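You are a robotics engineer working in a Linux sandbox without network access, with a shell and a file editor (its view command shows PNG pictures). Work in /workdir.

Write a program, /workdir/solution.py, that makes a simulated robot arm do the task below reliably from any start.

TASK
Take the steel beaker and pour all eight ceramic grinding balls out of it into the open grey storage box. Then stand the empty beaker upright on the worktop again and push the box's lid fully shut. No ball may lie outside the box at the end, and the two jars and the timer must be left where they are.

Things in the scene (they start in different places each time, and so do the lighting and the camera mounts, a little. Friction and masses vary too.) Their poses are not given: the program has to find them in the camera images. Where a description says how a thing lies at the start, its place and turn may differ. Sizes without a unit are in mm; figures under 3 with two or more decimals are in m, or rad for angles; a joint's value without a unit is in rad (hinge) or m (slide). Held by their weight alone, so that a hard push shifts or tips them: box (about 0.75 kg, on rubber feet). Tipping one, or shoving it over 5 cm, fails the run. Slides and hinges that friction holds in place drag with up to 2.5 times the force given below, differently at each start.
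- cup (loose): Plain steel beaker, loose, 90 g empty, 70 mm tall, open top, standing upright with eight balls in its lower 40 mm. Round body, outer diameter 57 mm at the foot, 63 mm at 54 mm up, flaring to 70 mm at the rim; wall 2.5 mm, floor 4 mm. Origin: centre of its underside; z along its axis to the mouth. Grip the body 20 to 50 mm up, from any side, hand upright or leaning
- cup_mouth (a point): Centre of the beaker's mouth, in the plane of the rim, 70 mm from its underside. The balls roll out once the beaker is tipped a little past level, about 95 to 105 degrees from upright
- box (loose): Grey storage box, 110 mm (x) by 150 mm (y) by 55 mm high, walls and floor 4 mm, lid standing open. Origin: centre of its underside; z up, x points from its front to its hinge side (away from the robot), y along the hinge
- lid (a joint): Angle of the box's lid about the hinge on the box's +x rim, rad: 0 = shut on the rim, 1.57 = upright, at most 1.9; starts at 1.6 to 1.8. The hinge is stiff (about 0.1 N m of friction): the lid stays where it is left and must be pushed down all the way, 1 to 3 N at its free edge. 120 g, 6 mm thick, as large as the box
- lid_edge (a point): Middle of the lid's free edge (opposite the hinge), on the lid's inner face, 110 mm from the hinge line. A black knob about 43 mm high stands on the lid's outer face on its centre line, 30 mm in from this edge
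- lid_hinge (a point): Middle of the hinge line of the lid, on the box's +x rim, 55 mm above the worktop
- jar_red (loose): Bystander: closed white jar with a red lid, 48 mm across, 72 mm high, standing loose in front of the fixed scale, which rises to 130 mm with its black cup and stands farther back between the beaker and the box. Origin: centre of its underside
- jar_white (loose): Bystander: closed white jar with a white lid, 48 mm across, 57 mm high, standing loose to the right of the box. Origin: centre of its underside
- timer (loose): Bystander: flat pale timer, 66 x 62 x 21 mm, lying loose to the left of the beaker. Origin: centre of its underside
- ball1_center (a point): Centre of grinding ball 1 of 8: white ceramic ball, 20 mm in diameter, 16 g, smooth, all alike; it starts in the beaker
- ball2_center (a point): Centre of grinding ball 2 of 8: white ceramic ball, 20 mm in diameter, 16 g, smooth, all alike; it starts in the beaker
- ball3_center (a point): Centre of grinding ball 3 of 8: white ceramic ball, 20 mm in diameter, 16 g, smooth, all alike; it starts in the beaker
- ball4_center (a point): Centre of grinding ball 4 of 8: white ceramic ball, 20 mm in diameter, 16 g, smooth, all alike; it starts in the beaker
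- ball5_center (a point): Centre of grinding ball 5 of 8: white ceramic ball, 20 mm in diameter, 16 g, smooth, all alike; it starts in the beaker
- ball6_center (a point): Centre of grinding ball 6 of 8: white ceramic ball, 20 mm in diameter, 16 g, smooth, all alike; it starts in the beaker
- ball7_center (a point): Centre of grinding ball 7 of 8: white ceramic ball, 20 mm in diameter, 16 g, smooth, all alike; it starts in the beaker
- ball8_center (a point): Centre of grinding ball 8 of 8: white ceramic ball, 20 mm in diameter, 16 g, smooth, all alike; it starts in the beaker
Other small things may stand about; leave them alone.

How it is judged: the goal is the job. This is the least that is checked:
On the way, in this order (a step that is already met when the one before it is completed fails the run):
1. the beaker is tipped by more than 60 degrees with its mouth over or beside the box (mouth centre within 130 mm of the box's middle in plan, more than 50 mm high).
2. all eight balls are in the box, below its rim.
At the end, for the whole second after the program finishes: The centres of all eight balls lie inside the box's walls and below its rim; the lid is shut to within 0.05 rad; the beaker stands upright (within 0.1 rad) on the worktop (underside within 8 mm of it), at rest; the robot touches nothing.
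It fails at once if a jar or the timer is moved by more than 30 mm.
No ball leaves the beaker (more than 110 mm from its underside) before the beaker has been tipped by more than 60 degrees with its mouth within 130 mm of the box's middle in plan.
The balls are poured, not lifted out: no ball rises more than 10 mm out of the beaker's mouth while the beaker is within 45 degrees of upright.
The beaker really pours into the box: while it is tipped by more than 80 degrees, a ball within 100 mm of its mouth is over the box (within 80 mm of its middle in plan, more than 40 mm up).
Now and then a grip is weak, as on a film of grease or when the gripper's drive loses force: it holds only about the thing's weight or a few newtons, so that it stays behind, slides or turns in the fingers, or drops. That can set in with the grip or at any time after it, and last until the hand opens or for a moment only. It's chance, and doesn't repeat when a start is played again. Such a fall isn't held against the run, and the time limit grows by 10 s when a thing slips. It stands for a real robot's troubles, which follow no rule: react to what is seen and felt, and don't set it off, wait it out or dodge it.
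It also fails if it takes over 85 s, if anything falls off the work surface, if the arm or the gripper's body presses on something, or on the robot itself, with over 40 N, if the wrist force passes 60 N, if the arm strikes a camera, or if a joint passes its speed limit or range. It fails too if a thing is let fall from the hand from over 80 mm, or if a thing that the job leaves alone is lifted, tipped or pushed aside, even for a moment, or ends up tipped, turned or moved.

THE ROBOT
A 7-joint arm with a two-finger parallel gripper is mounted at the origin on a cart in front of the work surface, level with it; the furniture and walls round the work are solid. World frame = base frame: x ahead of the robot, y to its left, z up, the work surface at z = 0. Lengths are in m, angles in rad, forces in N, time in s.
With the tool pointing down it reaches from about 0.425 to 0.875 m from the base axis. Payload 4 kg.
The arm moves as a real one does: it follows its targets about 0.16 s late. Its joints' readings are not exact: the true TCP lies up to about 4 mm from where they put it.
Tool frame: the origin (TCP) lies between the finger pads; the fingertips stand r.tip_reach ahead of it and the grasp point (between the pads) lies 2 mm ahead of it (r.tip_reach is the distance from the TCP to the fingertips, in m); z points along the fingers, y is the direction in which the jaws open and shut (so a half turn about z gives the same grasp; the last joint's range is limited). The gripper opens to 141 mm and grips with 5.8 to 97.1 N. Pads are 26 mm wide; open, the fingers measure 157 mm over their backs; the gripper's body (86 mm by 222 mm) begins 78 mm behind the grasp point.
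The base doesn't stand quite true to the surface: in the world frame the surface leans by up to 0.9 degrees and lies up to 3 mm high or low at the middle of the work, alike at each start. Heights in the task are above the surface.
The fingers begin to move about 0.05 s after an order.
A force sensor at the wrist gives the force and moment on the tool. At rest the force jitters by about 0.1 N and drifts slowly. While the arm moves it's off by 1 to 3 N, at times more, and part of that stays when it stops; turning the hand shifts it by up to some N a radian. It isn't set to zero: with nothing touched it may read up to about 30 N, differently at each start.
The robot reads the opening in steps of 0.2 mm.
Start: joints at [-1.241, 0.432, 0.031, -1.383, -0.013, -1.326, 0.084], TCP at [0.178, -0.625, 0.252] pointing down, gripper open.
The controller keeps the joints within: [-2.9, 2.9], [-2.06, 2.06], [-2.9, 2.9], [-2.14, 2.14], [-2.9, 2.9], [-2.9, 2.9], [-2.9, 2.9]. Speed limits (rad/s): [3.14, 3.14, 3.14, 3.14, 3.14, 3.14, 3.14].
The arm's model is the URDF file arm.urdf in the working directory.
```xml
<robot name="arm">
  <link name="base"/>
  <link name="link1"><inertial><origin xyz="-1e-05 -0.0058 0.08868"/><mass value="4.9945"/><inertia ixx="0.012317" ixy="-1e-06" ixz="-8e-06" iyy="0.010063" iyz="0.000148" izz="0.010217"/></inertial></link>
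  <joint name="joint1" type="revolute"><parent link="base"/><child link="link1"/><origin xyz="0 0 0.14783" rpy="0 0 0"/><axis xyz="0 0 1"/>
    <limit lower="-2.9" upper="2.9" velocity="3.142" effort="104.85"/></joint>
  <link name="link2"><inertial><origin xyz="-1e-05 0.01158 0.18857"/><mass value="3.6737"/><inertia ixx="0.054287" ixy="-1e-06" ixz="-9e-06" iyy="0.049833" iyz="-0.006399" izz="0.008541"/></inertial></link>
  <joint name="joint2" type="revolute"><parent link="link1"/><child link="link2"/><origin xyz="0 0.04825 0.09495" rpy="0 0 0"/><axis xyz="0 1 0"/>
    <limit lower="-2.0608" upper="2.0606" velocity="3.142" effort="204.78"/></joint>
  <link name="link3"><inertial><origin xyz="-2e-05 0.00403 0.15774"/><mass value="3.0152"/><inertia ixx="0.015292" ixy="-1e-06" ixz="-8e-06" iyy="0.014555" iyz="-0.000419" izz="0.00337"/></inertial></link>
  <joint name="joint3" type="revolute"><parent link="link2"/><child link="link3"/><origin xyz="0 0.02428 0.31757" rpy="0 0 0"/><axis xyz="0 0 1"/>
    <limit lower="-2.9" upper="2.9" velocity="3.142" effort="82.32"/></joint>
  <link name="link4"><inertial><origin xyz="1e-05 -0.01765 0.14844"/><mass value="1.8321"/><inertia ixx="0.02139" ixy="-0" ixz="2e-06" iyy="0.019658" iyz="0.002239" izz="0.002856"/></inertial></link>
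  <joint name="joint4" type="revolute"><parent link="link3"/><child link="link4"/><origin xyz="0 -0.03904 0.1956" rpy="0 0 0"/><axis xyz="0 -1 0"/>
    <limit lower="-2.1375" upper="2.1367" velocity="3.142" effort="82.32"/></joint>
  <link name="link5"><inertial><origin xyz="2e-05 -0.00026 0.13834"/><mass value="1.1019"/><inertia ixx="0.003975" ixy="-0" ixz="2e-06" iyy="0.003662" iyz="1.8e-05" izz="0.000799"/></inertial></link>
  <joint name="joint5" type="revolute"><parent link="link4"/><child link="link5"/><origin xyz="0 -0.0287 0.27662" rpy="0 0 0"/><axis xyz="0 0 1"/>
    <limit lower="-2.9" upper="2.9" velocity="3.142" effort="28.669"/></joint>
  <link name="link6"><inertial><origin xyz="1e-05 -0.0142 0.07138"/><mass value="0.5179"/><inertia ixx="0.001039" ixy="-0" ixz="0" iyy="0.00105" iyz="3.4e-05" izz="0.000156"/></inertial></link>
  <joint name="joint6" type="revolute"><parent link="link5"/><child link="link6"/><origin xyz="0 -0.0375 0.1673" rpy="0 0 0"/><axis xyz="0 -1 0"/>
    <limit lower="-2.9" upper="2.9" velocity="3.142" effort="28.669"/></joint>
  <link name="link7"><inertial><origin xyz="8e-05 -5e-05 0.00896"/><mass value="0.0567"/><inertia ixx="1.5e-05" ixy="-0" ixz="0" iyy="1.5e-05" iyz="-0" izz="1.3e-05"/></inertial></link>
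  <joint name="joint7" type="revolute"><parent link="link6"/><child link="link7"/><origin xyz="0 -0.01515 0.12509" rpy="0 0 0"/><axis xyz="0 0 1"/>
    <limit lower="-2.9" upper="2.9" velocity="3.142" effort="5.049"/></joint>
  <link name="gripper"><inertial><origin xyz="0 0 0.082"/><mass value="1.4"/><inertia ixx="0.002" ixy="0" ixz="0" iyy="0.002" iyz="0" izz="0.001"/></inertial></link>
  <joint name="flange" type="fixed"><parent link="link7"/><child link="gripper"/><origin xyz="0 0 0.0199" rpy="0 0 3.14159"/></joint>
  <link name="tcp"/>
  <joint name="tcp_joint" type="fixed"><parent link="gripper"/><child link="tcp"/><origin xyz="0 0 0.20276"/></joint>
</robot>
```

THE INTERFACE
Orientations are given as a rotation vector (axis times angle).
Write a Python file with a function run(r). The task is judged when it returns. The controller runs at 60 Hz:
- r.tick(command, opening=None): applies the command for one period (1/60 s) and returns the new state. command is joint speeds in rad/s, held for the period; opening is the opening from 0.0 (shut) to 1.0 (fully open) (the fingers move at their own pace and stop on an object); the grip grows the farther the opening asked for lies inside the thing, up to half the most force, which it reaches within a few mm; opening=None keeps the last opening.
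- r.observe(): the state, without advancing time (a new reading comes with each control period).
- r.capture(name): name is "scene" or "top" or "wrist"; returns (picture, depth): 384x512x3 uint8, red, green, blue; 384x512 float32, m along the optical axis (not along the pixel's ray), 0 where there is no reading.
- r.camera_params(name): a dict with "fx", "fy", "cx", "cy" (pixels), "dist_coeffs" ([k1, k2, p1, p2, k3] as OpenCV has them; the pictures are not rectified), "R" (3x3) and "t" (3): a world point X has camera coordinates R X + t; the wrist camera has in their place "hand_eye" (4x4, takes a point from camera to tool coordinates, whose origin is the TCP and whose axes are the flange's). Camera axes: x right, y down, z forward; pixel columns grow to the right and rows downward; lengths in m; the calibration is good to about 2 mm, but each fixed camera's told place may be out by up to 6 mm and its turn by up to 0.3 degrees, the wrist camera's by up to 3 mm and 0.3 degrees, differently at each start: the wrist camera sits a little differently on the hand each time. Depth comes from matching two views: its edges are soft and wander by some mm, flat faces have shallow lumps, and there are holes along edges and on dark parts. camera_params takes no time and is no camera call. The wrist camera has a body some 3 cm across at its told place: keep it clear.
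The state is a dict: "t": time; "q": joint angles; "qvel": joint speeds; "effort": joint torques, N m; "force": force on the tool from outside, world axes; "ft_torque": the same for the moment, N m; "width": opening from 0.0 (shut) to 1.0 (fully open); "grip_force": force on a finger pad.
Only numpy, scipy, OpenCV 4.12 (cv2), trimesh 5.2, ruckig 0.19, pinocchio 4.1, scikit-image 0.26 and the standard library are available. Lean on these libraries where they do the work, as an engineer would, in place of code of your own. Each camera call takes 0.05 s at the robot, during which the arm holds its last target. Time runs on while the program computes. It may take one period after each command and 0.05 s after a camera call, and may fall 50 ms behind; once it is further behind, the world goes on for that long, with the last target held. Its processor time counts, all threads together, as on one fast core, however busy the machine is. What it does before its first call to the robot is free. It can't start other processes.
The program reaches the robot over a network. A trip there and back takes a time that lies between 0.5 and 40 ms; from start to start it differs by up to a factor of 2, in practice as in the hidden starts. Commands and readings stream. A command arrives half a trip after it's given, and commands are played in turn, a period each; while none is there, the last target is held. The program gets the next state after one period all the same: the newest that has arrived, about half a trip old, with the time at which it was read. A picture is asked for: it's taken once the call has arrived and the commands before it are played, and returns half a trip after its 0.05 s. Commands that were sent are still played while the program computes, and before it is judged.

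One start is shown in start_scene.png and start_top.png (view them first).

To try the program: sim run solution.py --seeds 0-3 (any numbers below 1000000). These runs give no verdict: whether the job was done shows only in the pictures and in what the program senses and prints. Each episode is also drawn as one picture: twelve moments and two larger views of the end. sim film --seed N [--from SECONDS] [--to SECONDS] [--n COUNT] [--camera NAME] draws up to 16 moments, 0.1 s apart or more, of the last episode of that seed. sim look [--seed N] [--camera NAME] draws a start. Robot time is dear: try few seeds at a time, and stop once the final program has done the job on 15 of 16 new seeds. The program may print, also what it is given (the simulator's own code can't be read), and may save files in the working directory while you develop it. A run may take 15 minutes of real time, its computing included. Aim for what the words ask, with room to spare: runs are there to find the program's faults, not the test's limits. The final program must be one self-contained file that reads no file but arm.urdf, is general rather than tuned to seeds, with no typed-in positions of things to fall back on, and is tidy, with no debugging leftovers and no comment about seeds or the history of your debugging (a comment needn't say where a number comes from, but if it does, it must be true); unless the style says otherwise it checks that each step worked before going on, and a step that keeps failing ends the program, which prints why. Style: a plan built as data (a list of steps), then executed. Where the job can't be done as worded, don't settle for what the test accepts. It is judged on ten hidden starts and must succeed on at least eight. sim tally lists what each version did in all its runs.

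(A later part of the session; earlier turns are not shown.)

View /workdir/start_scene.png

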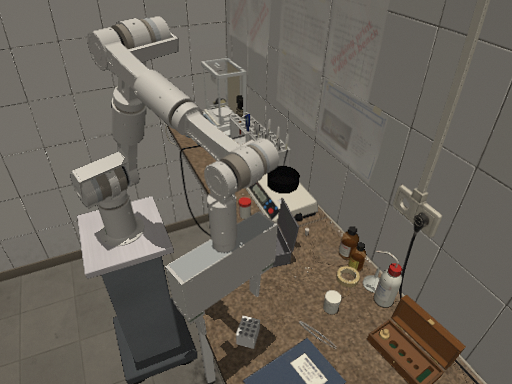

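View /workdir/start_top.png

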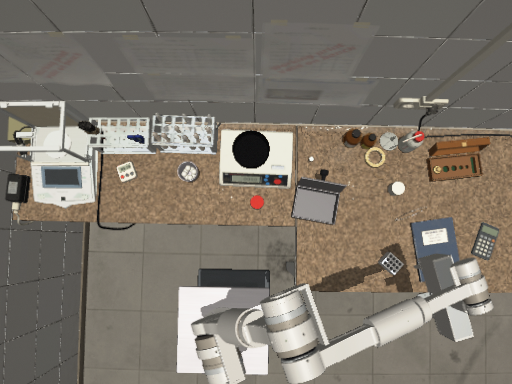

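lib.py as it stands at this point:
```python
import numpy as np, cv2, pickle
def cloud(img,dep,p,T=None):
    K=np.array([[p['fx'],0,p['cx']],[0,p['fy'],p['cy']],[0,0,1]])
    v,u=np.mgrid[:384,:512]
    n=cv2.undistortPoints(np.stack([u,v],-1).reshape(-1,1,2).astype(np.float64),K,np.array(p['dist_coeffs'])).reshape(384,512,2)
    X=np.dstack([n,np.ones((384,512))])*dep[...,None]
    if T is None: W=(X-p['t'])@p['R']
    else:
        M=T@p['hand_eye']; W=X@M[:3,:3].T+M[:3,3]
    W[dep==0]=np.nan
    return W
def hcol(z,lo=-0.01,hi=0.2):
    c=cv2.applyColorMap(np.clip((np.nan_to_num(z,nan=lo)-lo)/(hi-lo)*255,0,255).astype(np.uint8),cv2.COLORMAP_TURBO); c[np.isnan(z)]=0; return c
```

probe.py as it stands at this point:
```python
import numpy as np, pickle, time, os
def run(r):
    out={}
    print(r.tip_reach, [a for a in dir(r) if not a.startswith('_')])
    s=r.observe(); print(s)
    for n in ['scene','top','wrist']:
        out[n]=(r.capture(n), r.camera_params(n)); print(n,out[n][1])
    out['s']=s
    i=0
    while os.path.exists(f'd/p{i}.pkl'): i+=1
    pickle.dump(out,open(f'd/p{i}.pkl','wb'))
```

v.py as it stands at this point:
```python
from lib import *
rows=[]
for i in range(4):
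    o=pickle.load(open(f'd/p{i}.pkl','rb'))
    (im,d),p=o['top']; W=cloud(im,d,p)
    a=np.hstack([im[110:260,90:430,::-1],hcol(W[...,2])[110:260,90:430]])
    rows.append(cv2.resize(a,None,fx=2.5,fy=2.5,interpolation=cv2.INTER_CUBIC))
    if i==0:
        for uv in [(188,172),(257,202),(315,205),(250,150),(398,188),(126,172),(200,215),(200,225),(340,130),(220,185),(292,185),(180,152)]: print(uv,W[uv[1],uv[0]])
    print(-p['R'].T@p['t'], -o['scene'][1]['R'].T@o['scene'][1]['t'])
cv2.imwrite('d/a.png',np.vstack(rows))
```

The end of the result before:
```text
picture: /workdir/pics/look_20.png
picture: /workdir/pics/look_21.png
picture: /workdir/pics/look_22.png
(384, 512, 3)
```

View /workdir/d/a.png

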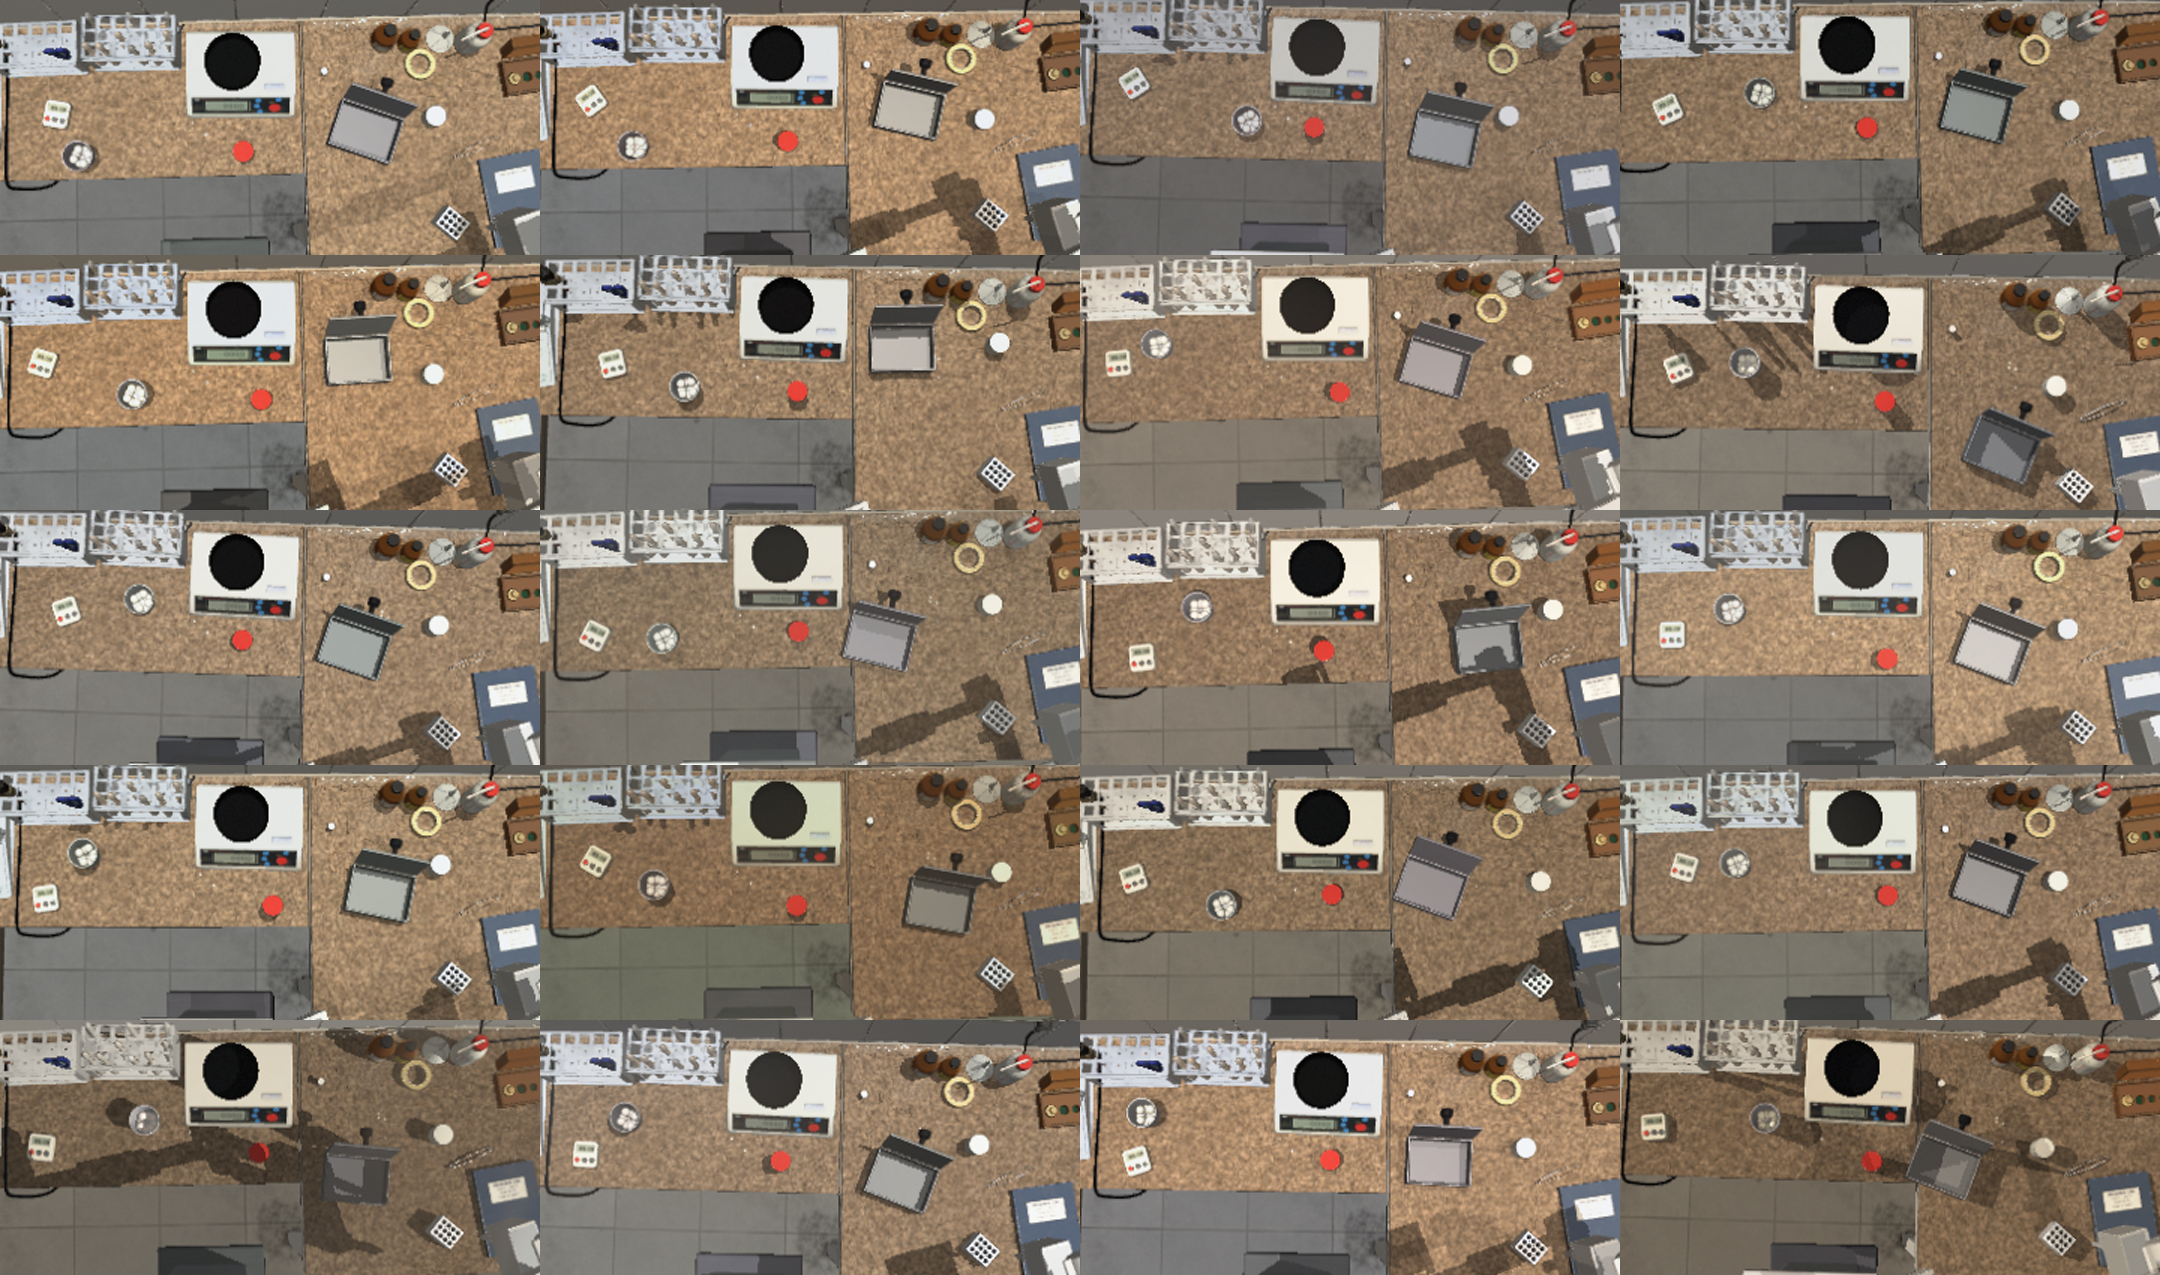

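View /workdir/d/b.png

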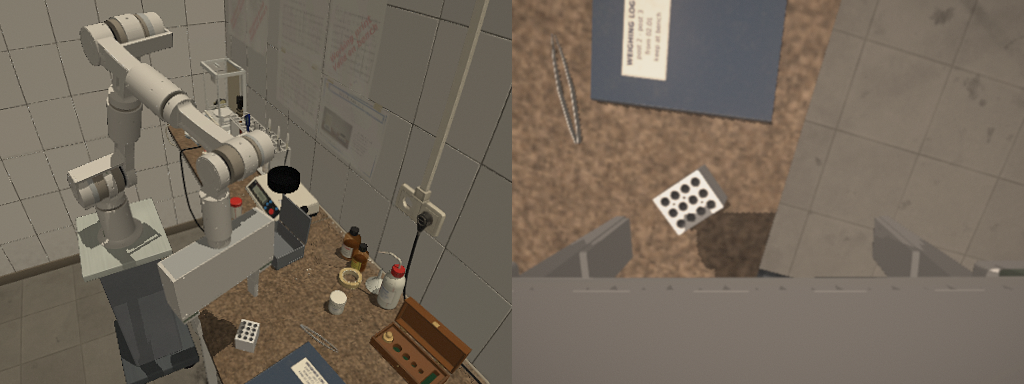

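```bash
cd /workdir; cat > probe.py <<'E'
import numpy as np, pickle, os, pinocchio as pin
from lib import cloud
M=pin.buildModelFromUrdf('arm.urdf'); D=M.createData(); F=M.getFrameId('tcp')
def fk(q):
    pin.framesForwardKinematics(M,D,q); return D.oMf[F].homogeneous.copy()
def ik(T,q):
    q=q.copy()
    for i in range(200):
        C=fk(q); e=np.r_[T[:3,3]-C[:3,3],pin.log3(T[:3,:3]@C[:3,:3].T)]
        J=pin.computeFrameJacobian(M,D,q,F,pin.LOCAL_WORLD_ALIGNED)
        Ji=J.T@np.linalg.inv(J@J.T+1e-4*np.eye(6)); n=np.zeros(7); n[2]=-0.1*q[2]
        d=Ji@e+n-Ji@J@n; q+=d*min(1,0.2/abs(d).max()); q[3]=max(q[3],-2.1)
    print(q.round(2),np.linalg.norm(e).round(4)); return q
def down(p,yaw):
    T=np.eye(4); c,s=np.cos(yaw),np.sin(yaw); T[:3,:3]=[[c,s,0],[s,-c,0],[0,0,-1]]; T[:3,3]=p; return T
q=np.array([-1.241, 0.432, 0.031, -1.383, -0.013, -1.326, 0.084])
Q=[]
for p,y in [((.36,-.38,.25),-.4),((.42,-.38,.22),-1.57),((.46,-.1,.25),-1.57),((.46,.2,.25),-1.57),((.44,.2,.22),0),((.42,.36,.25),0)]:
    q=ik(down(p,y),q); Q.append(q)
def run(r):
    out={}; s=r.observe(); qc=s['q'].copy(); out['top']=(r.capture('top'),r.camera_params('top')); out['w']=[]; log=[]
    for q in Q:
        n=int(60*max(1.0,abs(q-qc).max()*1.3)); q0=qc.copy()
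        for i in range(n+30):
            u=min(1,(i+1)/n); qn=q0+(q-q0)*u**3*(10-15*u+6*u*u); s=r.tick((qn-qc)*60); qc=qn; log.append((qc,s))
        print(s['t'],(s['q']-qc).round(4),s['force'].round(2))
        out['w'].append((r.capture('wrist'),r.camera_params('wrist'),fk(s['q'])))
    for i in range(90): s=r.tick(np.zeros(7),0.45); log.append((qc,s))
    out['w'].append((r.capture('wrist'),r.camera_params('wrist'),fk(s['q'])))
    out['log']=log
    i=0
    while os.path.exists(f'd/w{i}.pkl'): i+=1
    pickle.dump(out,open(f'd/w{i}.pkl','wb'))
E
sed -i '/from lib/d' probe.py; python probe.py && sim run probe.py --seeds 2,20 ; cat > v.py <<'E'
from lib import *
rows=[]
for i in range(2):
    o=pickle.load(open(f'd/w{i}.pkl','rb')); a=[];b=[]
    for (im,d),p,T in o['w']:
        W=cloud(im,d,p,T); a.append(im[...,::-1]); b.append(hcol(W[...,2]))
    rows+=[np.hstack([a[j] for j in (0,1,3,6)]),np.hstack([b[j] for j in (0,1,3,6)])]
cv2.imwrite('d/a.png',np.vstack(rows))
E
python v.py
```

View /workdir/d/a.png

```text
[-0.72  0.2   0.   -1.71 -0.   -1.23 -0.32] 0.0
[-0.65  0.3  -0.   -1.65  0.   -1.19  0.92] 0.0
[-0.11  0.1   0.   -1.83 -0.   -1.21  1.46] 0.0
[ 0.51  0.16  0.   -1.76 -0.   -1.22  2.08] 0.0
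[ 0.53  0.15  0.   -1.85 -0.   -1.15  0.53] 0.0
[ 0.8   0.26  0.   -1.64 -0.   -1.25  0.8 ] 0.0
seed 2: ran (13.82 s)
  peaks (forces smoothed over 0.04 s; joint_speed as a share of its limit): {'wrist_N': 4.65, 'joint_speed': 0.46}
  printed:
    [-0.72  0.2   0.   -1.71 -0.   -1.23 -0.32] 0.0
    [-0.65  0.3  -0.   -1.65  0.   -1.19  0.92] 0.0
    [-0.11  0.1   0.   -1.83 -0.   -1.21  1.46] 0.0
    [ 0.51  0.16  0.   -1.76 -0.   -1.22  2.08] 0.0
    [ 0.53  0.15  0.   -1.85 -0.   -1.15  0.53] 0.0
    [ 0.8   0.26  0.   -1.64 -0.   -1.25  0.8 ] 0.0
    1.55 [ 0.0007  0.0001 -0.0037  0.0006 -0.0004  0.0011 -0.0019] [ 0.21 -1.43 -7.56]
    3.7083 [ 0.0031 -0.0003 -0.0038 -0.0003  0.0002  0.0014 -0.    ] [-0.02 -2.25 -7.13]
    5.2583 [ 0.0043  0.0005 -0.003   0.0006  0.0004  0.0017 -0.0018] [-0.07 -2.14 -7.43]
    6.8083 [ 0.0024 -0.0005 -0.0036 -0.0005 -0.0008 -0.002  -0.0012] [-0.61 -2.67 -7.27]
    9.3583 [ 0.0032  0.0001 -0.0036  0.0004  0.0001  0.0014 -0.0016] [ 0.02 -1.45 -7.53]
    10.9167 [ 0.0034 -0.0002 -0.0031 -0.0001  0.0005  0.0017 -0.0006] [-0.33 -1.7  -7.5 ]
seed 20: ran (13.82 s)
  peaks (forces smoothed over 0.04 s; joint_speed as a share of its limit): {'wrist_N': 4.66, 'joint_speed': 0.46}
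  printed:
    [-0.72  0.2   0.   -1.71 -0.   -1.23 -0.32] 0.0
    [-0.65  0.3  -0.   -1.65  0.   -1.19  0.92] 0.0
    [-0.11  0.1   0.   -1.83 -0.   -1.21  1.46] 0.0
    [ 0.51  0.16  0.   -1.76 -0.   -1.22  2.08] 0.0
    [ 0.53  0.15  0.   -1.85 -0.   -1.15  0.53] 0.0
    [ 0.8   0.26  0.   -1.64 -0.   -1.25  0.8 ] 0.0
    1.55 [ 0.0008  0.0002 -0.0037  0.0006 -0.0004  0.0012 -0.0019] [ 4.42 -2.01  1.09]
    3.7083 [ 0.0032 -0.0002 -0.0039 -0.0002  0.0001  0.0015  0.0001] [ 6.51 -1.33  1.43]
    5.2583 [ 0.0043  0.0004 -0.003   0.0006  0.0004  0.0017 -0.0018] [ 6.27 -1.32  1.35]
    6.8167 [ 0.0024 -0.0005 -0.0036 -0.0005 -0.0008 -0.0019 -0.0011] [ 5.79 -1.47  1.29]
    9.3667 [ 0.0032  0.0001 -0.0036  0.0004  0.0002  0.0014 -0.0015] [ 4.56 -3.05  1.35]
    10.9167 [ 0.0034 -0.0002 -0.0031 -0.0001  0.0006  0.0018 -0.0005] [ 4.29 -2.8   0.94]
seed 2 drawn, picture: /workdir/pics/film_6_2.png
seed 20 drawn, picture: /workdir/pics/film_6_20.png
2 run
```

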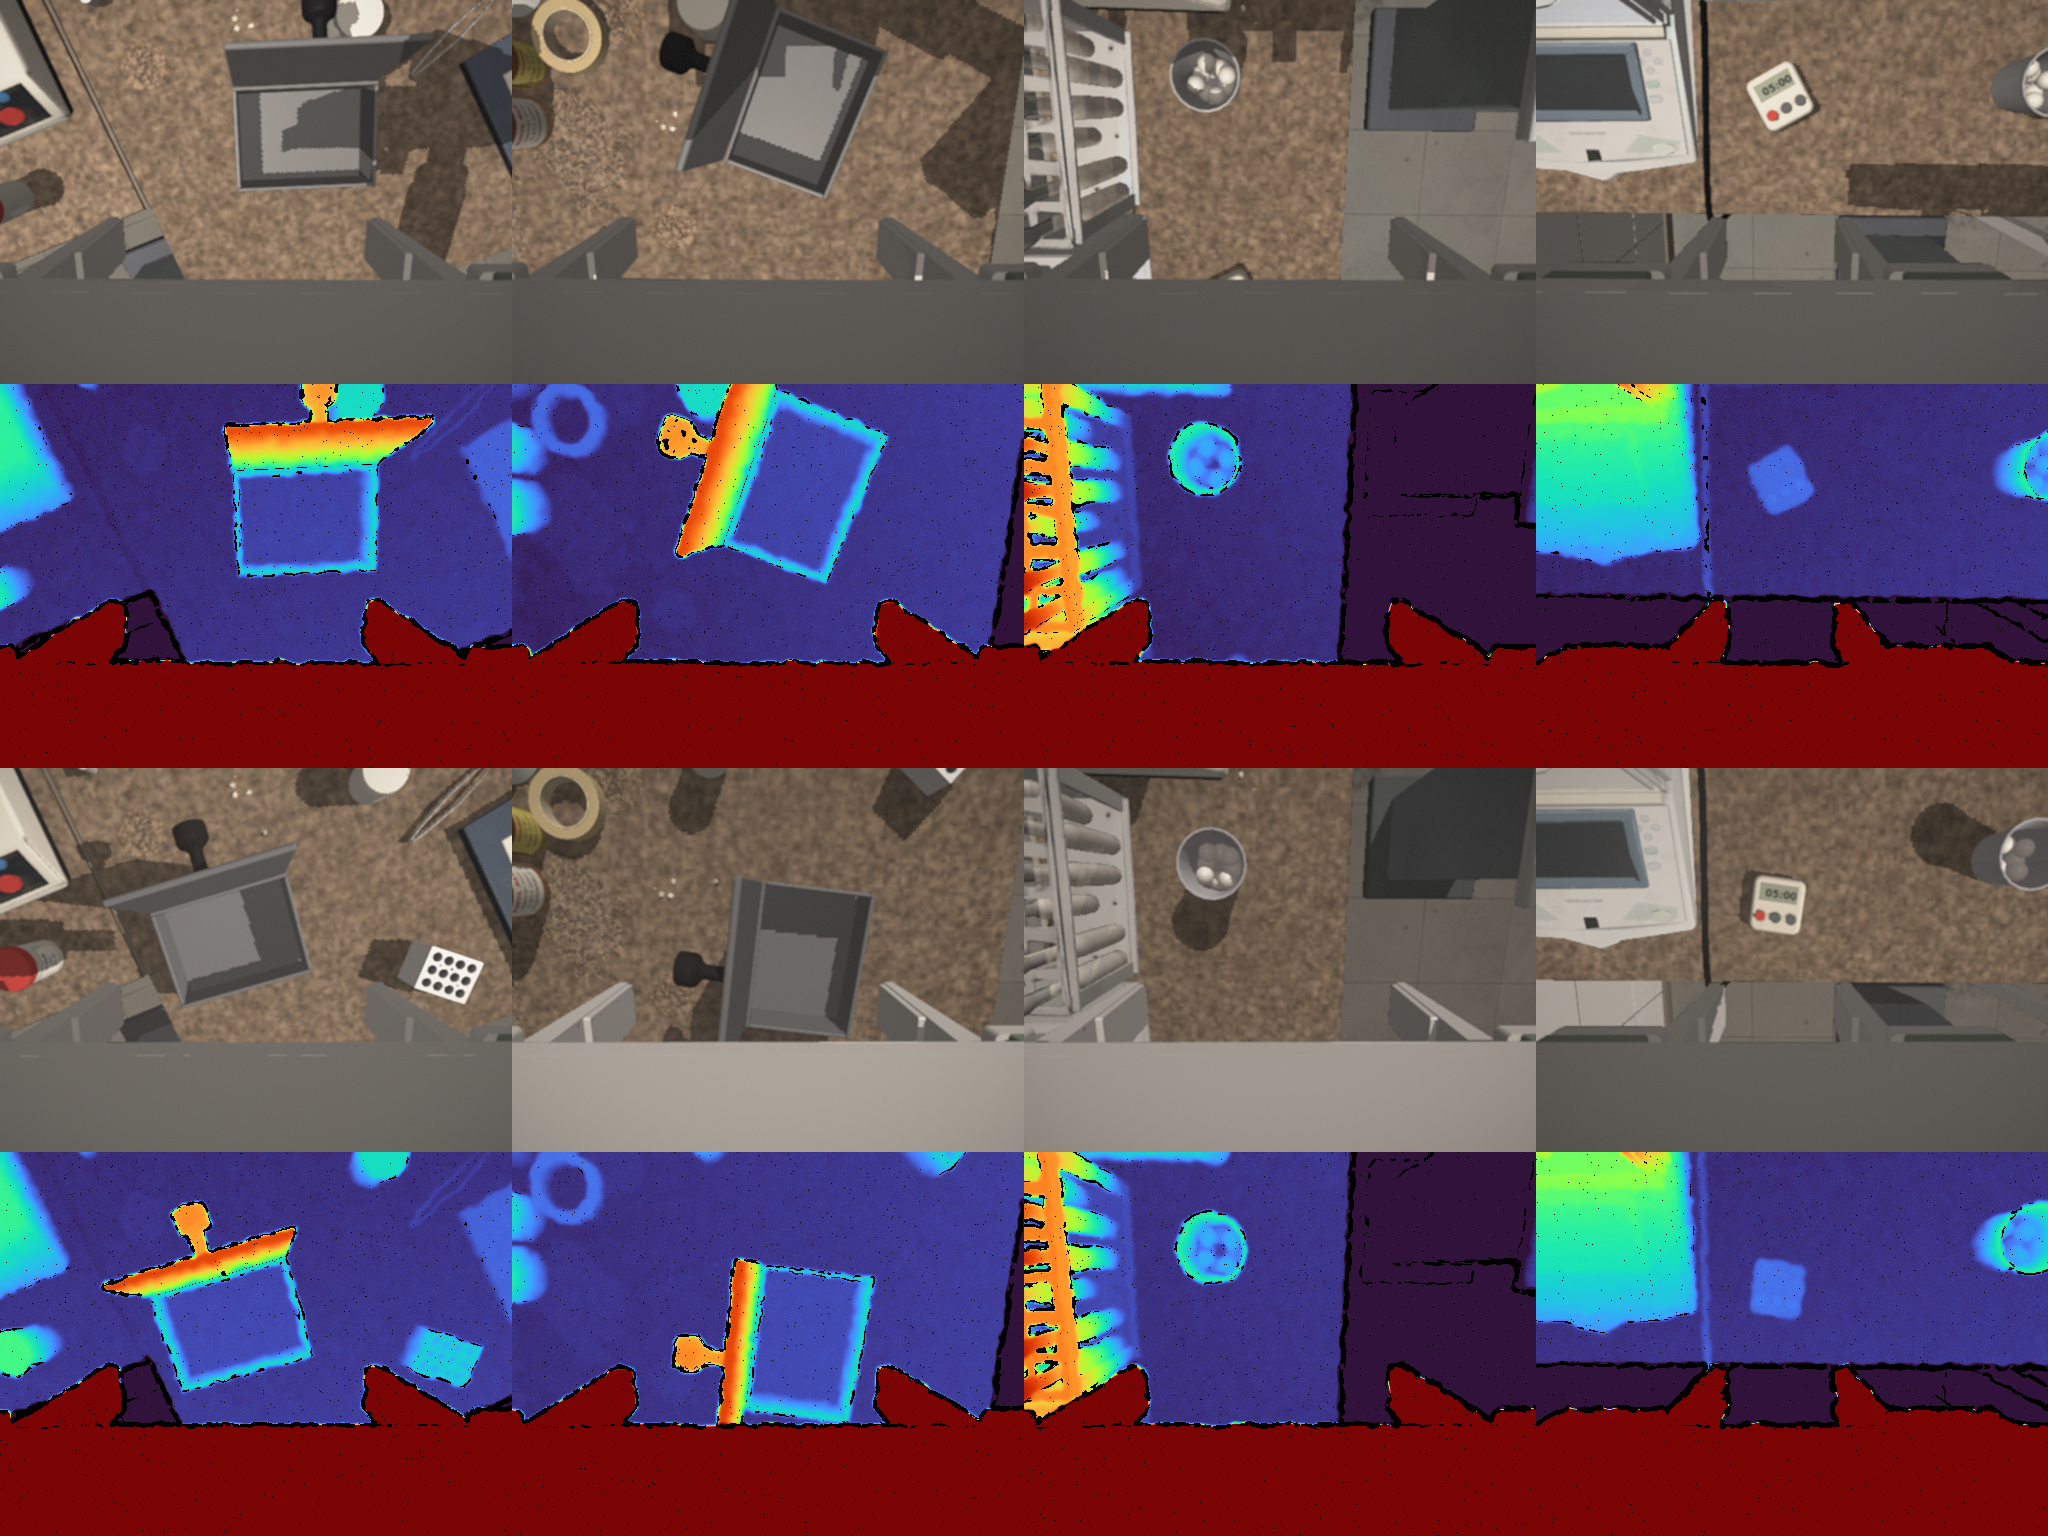

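```bash
cd /workdir; cat > v.py <<'E'
from lib import *
np.set_printoptions(precision=4,suppress=True,linewidth=150)
o=pickle.load(open('d/w0.pkl','rb'))
def hm(P,res=0.002):
    H=np.full((int(.7/res),int(1.6/res)),-1.)
    i=((0.85-P[:,0])/res).astype(int); j=((0.75-P[:,1])/res).astype(int); k=(i>=0)&(i<H.shape[0])&(j>=0)&(j<H.shape[1])
    np.maximum.at(H,(i[k],j[k]),P[k,2]); H[H==-1]=np.nan; c=cv2.resize(hcol(H,-.01,.3),(1600,700),interpolation=0)
    for x in np.arange(.2,.85,.1): cv2.line(c,(0,int((.85-x)*1000)),(1600,int((.85-x)*1000)),(255,255,255)); cv2.putText(c,'%.1f'%x,(0,int((.85-x)*1000)),0,.5,(255,255,255))
    for y in np.arange(-.8,.75,.1): cv2.line(c,(int((.75-y)*1000),0),(int((.75-y)*1000),700),(255,255,255)); cv2.putText(c,'%.1f'%y,(int((.75-y)*1000),15),0,.5,(255,255,255))
    return c
P=[]
for (im,d),p,T in o['w']:
    W=cloud(im,d,p,T); Q=W[d>0.235]; P.append(Q)
    Q=Q[abs(Q[:,2])<0.012]
    for it in range(4):
        A=np.c_[Q[:,:2]-[.45,-.1],np.ones(len(Q))]; c=np.linalg.lstsq(A,Q[:,2],rcond=None)[0]; e=Q[:,2]-A@c; Q=Q[abs(e)<2*e.std()]
    print(c,e.std(),Q.mean(0))
(im,d),p=o['top']; W=cloud(im,d,p)[d>0]
cv2.imwrite('d/a.png',np.vstack([hm(np.vstack(P)),hm(W,.005)]))
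for y in np.arange(-.7,.5,.2):
    for z in (.05,.2,.35,.5):
        k=(abs(W[:,1]-y)<.03)&(abs(W[:,2]-z)<.03)&(W[:,0]>.66); print(round(y,1),z,np.median(W[k,0]).round(3) if k.any() else None,end=' | ')
    print()
for j in (0,6):
    (im,d),p,T=o['w'][j]; W=cloud(im,d,p,np.eye(4)); Q=W[(d>0)&(d<.22)&cv2.erode(((d>0)&(d<.22)).astype(np.uint8),np.ones((3,3))).astype(bool)]
    for z in np.arange(-.17,.025,.01):
        k=(abs(Q[:,2]-z)<.005)&(Q[:,1]>0)
        if k.sum()>5: print(round(z,3),k.sum(),np.percentile(Q[k,0],[2,98]),np.percentile(Q[k,1],[2,98]))
for c,s in o['log'][-92::6]: print(round(s['t'],2),round(s['width'],3),end='; ')
E
python v.py
```

View /workdir/d/a.png

View /workdir/pics/film_6_2.png

```text
[-0.0113 -0.0018 -0.0028] 0.0008592006940639035 [ 0.3853 -0.4026 -0.0015]
[-0.0113 -0.0012 -0.0019] 0.0009067456174353438 [ 0.3979 -0.409  -0.001 ]
[-0.0123 -0.0011 -0.0019] 0.0008649538006296899 [ 0.427  -0.1845 -0.0015]
[-0.0093 -0.0048 -0.0007] 0.0008897195556412235 [ 0.4868  0.1664 -0.0023]
[-0.0083 -0.0065 -0.0001] 0.0007663700401700957 [ 0.4907  0.2039 -0.0024]
[-0.007  -0.0071  0.001 ] 0.000771945095636535 [ 0.4865  0.2729 -0.0019]
[-0.0069 -0.007   0.001 ] 0.0007747150270577006 [ 0.4865  0.2715 -0.0019]
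-0.7 0.05 0.743 | -0.7 0.2 0.747 | -0.7 0.35 0.745 | -0.7 0.5 0.748 | 
-0.5 0.05 0.715 | -0.5 0.2 0.745 | -0.5 0.35 0.749 | -0.5 0.5 0.75 | 
-0.3 0.05 0.744 | -0.3 0.2 0.748 | -0.3 0.35 0.747 | -0.3 0.5 0.74 | 
-0.1 0.05 0.745 | -0.1 0.2 0.75 | -0.1 0.35 0.744 | -0.1 0.5 0.746 | 
0.1 0.05 0.72 | 0.1 0.2 0.746 | 0.1 0.35 0.743 | 0.1 0.5 0.744 | 
0.3 0.05 0.731 | 0.3 0.2 0.754 | 0.3 0.35 0.748 | 0.3 0.5 0.746 | 
-0.13 8064 [0.0229 0.0248] [0.001  0.0503]
-0.12 8258 [0.023  0.0246] [0.0011 0.0568]
-0.11 6281 [0.023  0.0245] [0.0013 0.0637]
-0.1 4754 [0.023  0.0245] [0.0014 0.0707]
-0.09 535 [0.0193 0.0236] [0.0045 0.0812]
-0.08 509 [0.0164 0.0219] [0.0389 0.0858]
-0.07 55 [0.0104 0.0194] [0.0622 0.0907]
-0.06 277 [0.0068 0.0106] [0.0694 0.0834]
-0.05 321 [0.0024 0.0106] [0.0731 0.0845]
-0.04 614 [-0.0018  0.0101] [0.0707 0.0804]
-0.03 447 [-0.0057  0.0104] [0.0705 0.0825]
-0.02 490 [-0.0115  0.0105] [0.0702 0.0799]
-0.01 368 [-0.0128  0.0099] [0.0702 0.0785]
0.0 302 [-0.0117  0.0108] [0.0705 0.0786]
0.01 92 [-0.0122  0.0105] [0.0716 0.0764]
-0.13 8074 [0.0229 0.0247] [0.0011 0.0504]
-0.12 8266 [0.0229 0.0246] [0.0011 0.0566]
-0.11 6305 [0.023  0.0245] [0.0012 0.0639]
-0.1 4728 [0.0229 0.0245] [0.0015 0.0698]
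-0.09 1090 [0.0203 0.0236] [0.0113 0.0701]
-0.08 992 [0.0176 0.0218] [0.0321 0.0687]
-0.07 102 [0.0101 0.0192] [0.0275 0.0692]
-0.06 195 [0.0063 0.0146] [0.034  0.0624]
-0.05 269 [0.0023 0.0105] [0.0328 0.0428]
-0.04 479 [-0.0011  0.0106] [0.0324 0.0432]
-0.03 242 [-0.0049  0.0108] [0.0323 0.0456]
-0.02 213 [-0.0088  0.0097] [0.0325 0.0437]
-0.01 215 [-0.0096  0.01  ] [0.0328 0.0427]
0.0 117 [-0.0097  0.0099] [0.0328 0.0424]
0.01 13 [-0.0001  0.0096] [0.0345 0.0405]
10.9 1.001; 11.05 0.988; 11.15 0.907; 11.25 0.809; 11.35 0.707; 11.45 0.606; 11.55 0.506; 11.65 0.457; 11.75 0.45; 11.85 0.45; 11.95 0.45; 12.05 0.45; 12.15 0.45; 12.25 0.45; 12.35 0.45; 12.45 0.45;
```

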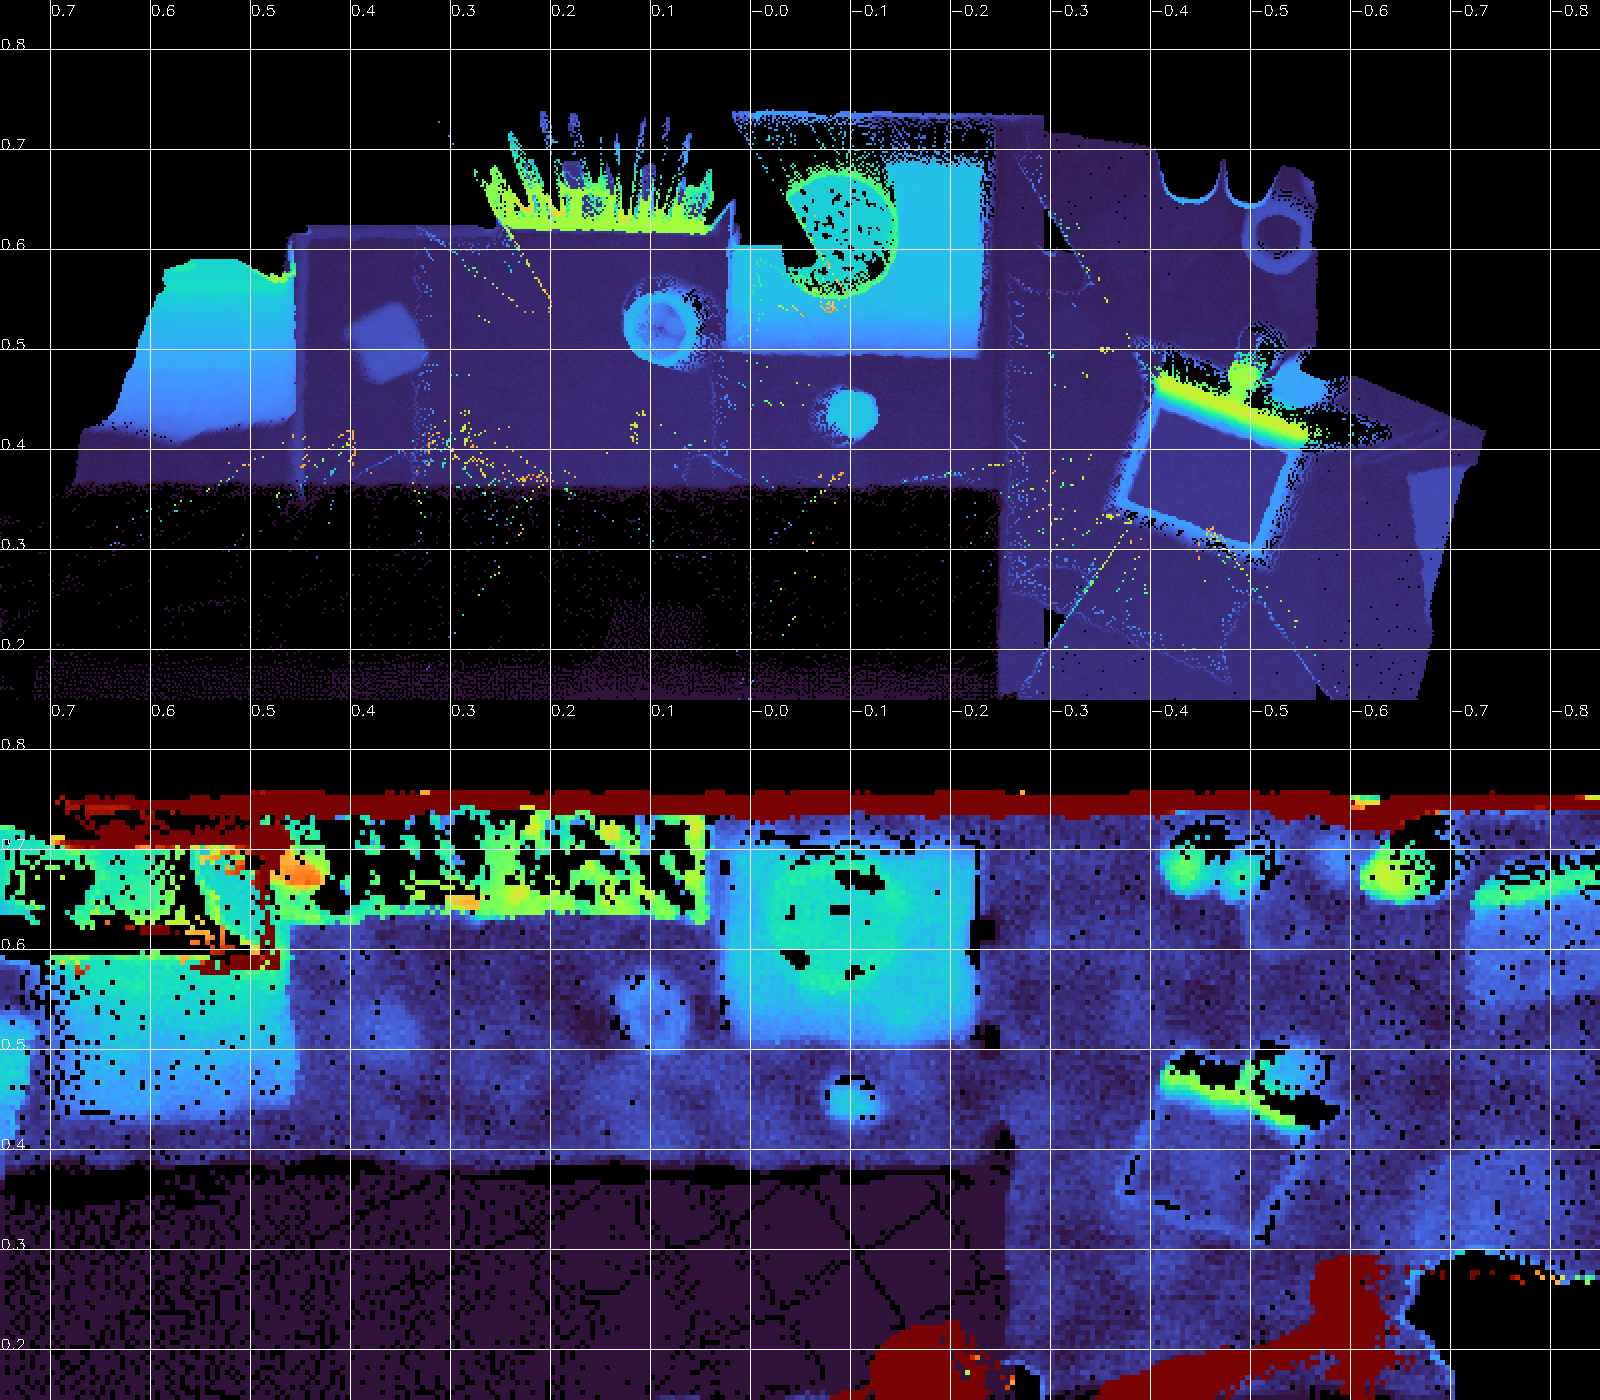

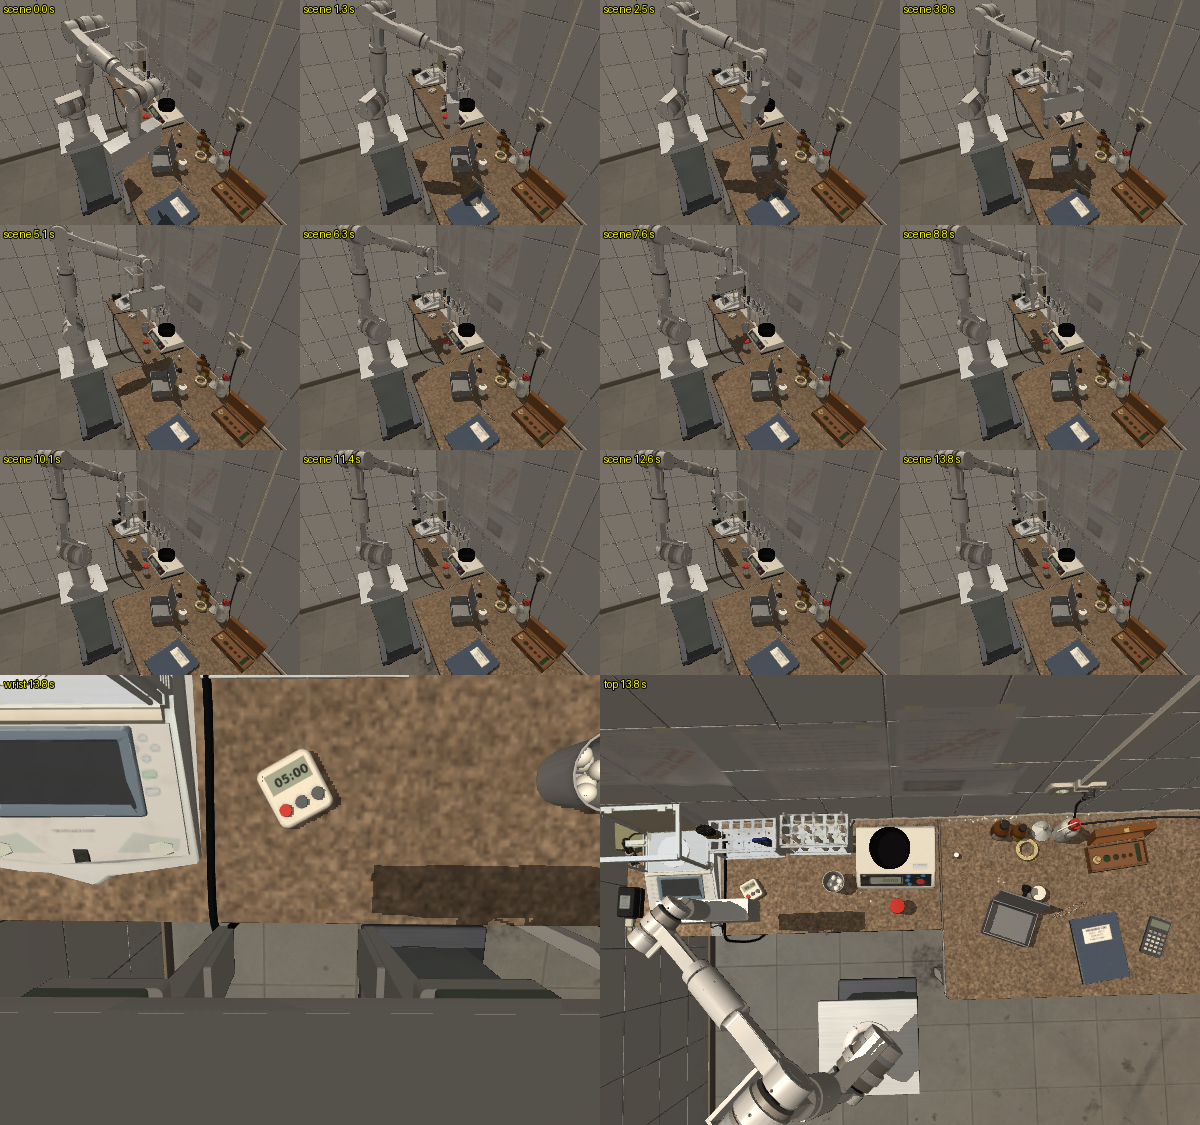

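```bash
cd /workdir; cat > v.py <<'E'
from lib import *
import pinocchio as pin
M=pin.buildModelFromUrdf('arm.urdf'); D=M.createData(); F=M.getFrameId('tcp')
P=[];C=[]
for i in range(4):
    o=pickle.load(open(f'd/p{i}.pkl','rb')); pin.framesForwardKinematics(M,D,o['s']['q']); T=D.oMf[F].homogeneous
    for n,c in (('scene',(0,255,0)),('top',(0,0,255))):
        (im,d),p=o[n]; W=(cloud(im,d,p)[d>0]-T[:3,3])@T[:3,:3]; k=(abs(W[:,0])<.15)&(abs(W[:,1])<.15)&(W[:,2]<.03)&(W[:,2]>-.45); P.append(W[k]); C+= [c]*k.sum()
P=np.vstack(P); C=np.array(C); out=[]
for a,b,k in ((0,2,P[:,2]<1),(1,2,P[:,2]<1),(0,1,P[:,2]>-.2)):
    I=np.zeros((1000,600,3),np.uint8); ob=.45 if b==2 else .25
    for g in np.arange(-.45,.25,.05): cv2.line(I,(0,int((g+ob)*2000)),(600,int((g+ob)*2000)),(90,90,90)); cv2.putText(I,'%.2f'%g,(0,int((g+ob)*2000)),0,.5,(255,255,255)); cv2.line(I,(int((g+.15)*2000),0),(int((g+.15)*2000),1000),(90,90,90))
    I[((P[k,b]+ob)*2000).astype(int),((P[k,a]+.15)*2000).astype(int)]=C[k]; out.append(I)
cv2.imwrite('d/a.png',np.hstack(out))
E
python v.py
```

View /workdir/d/a.png

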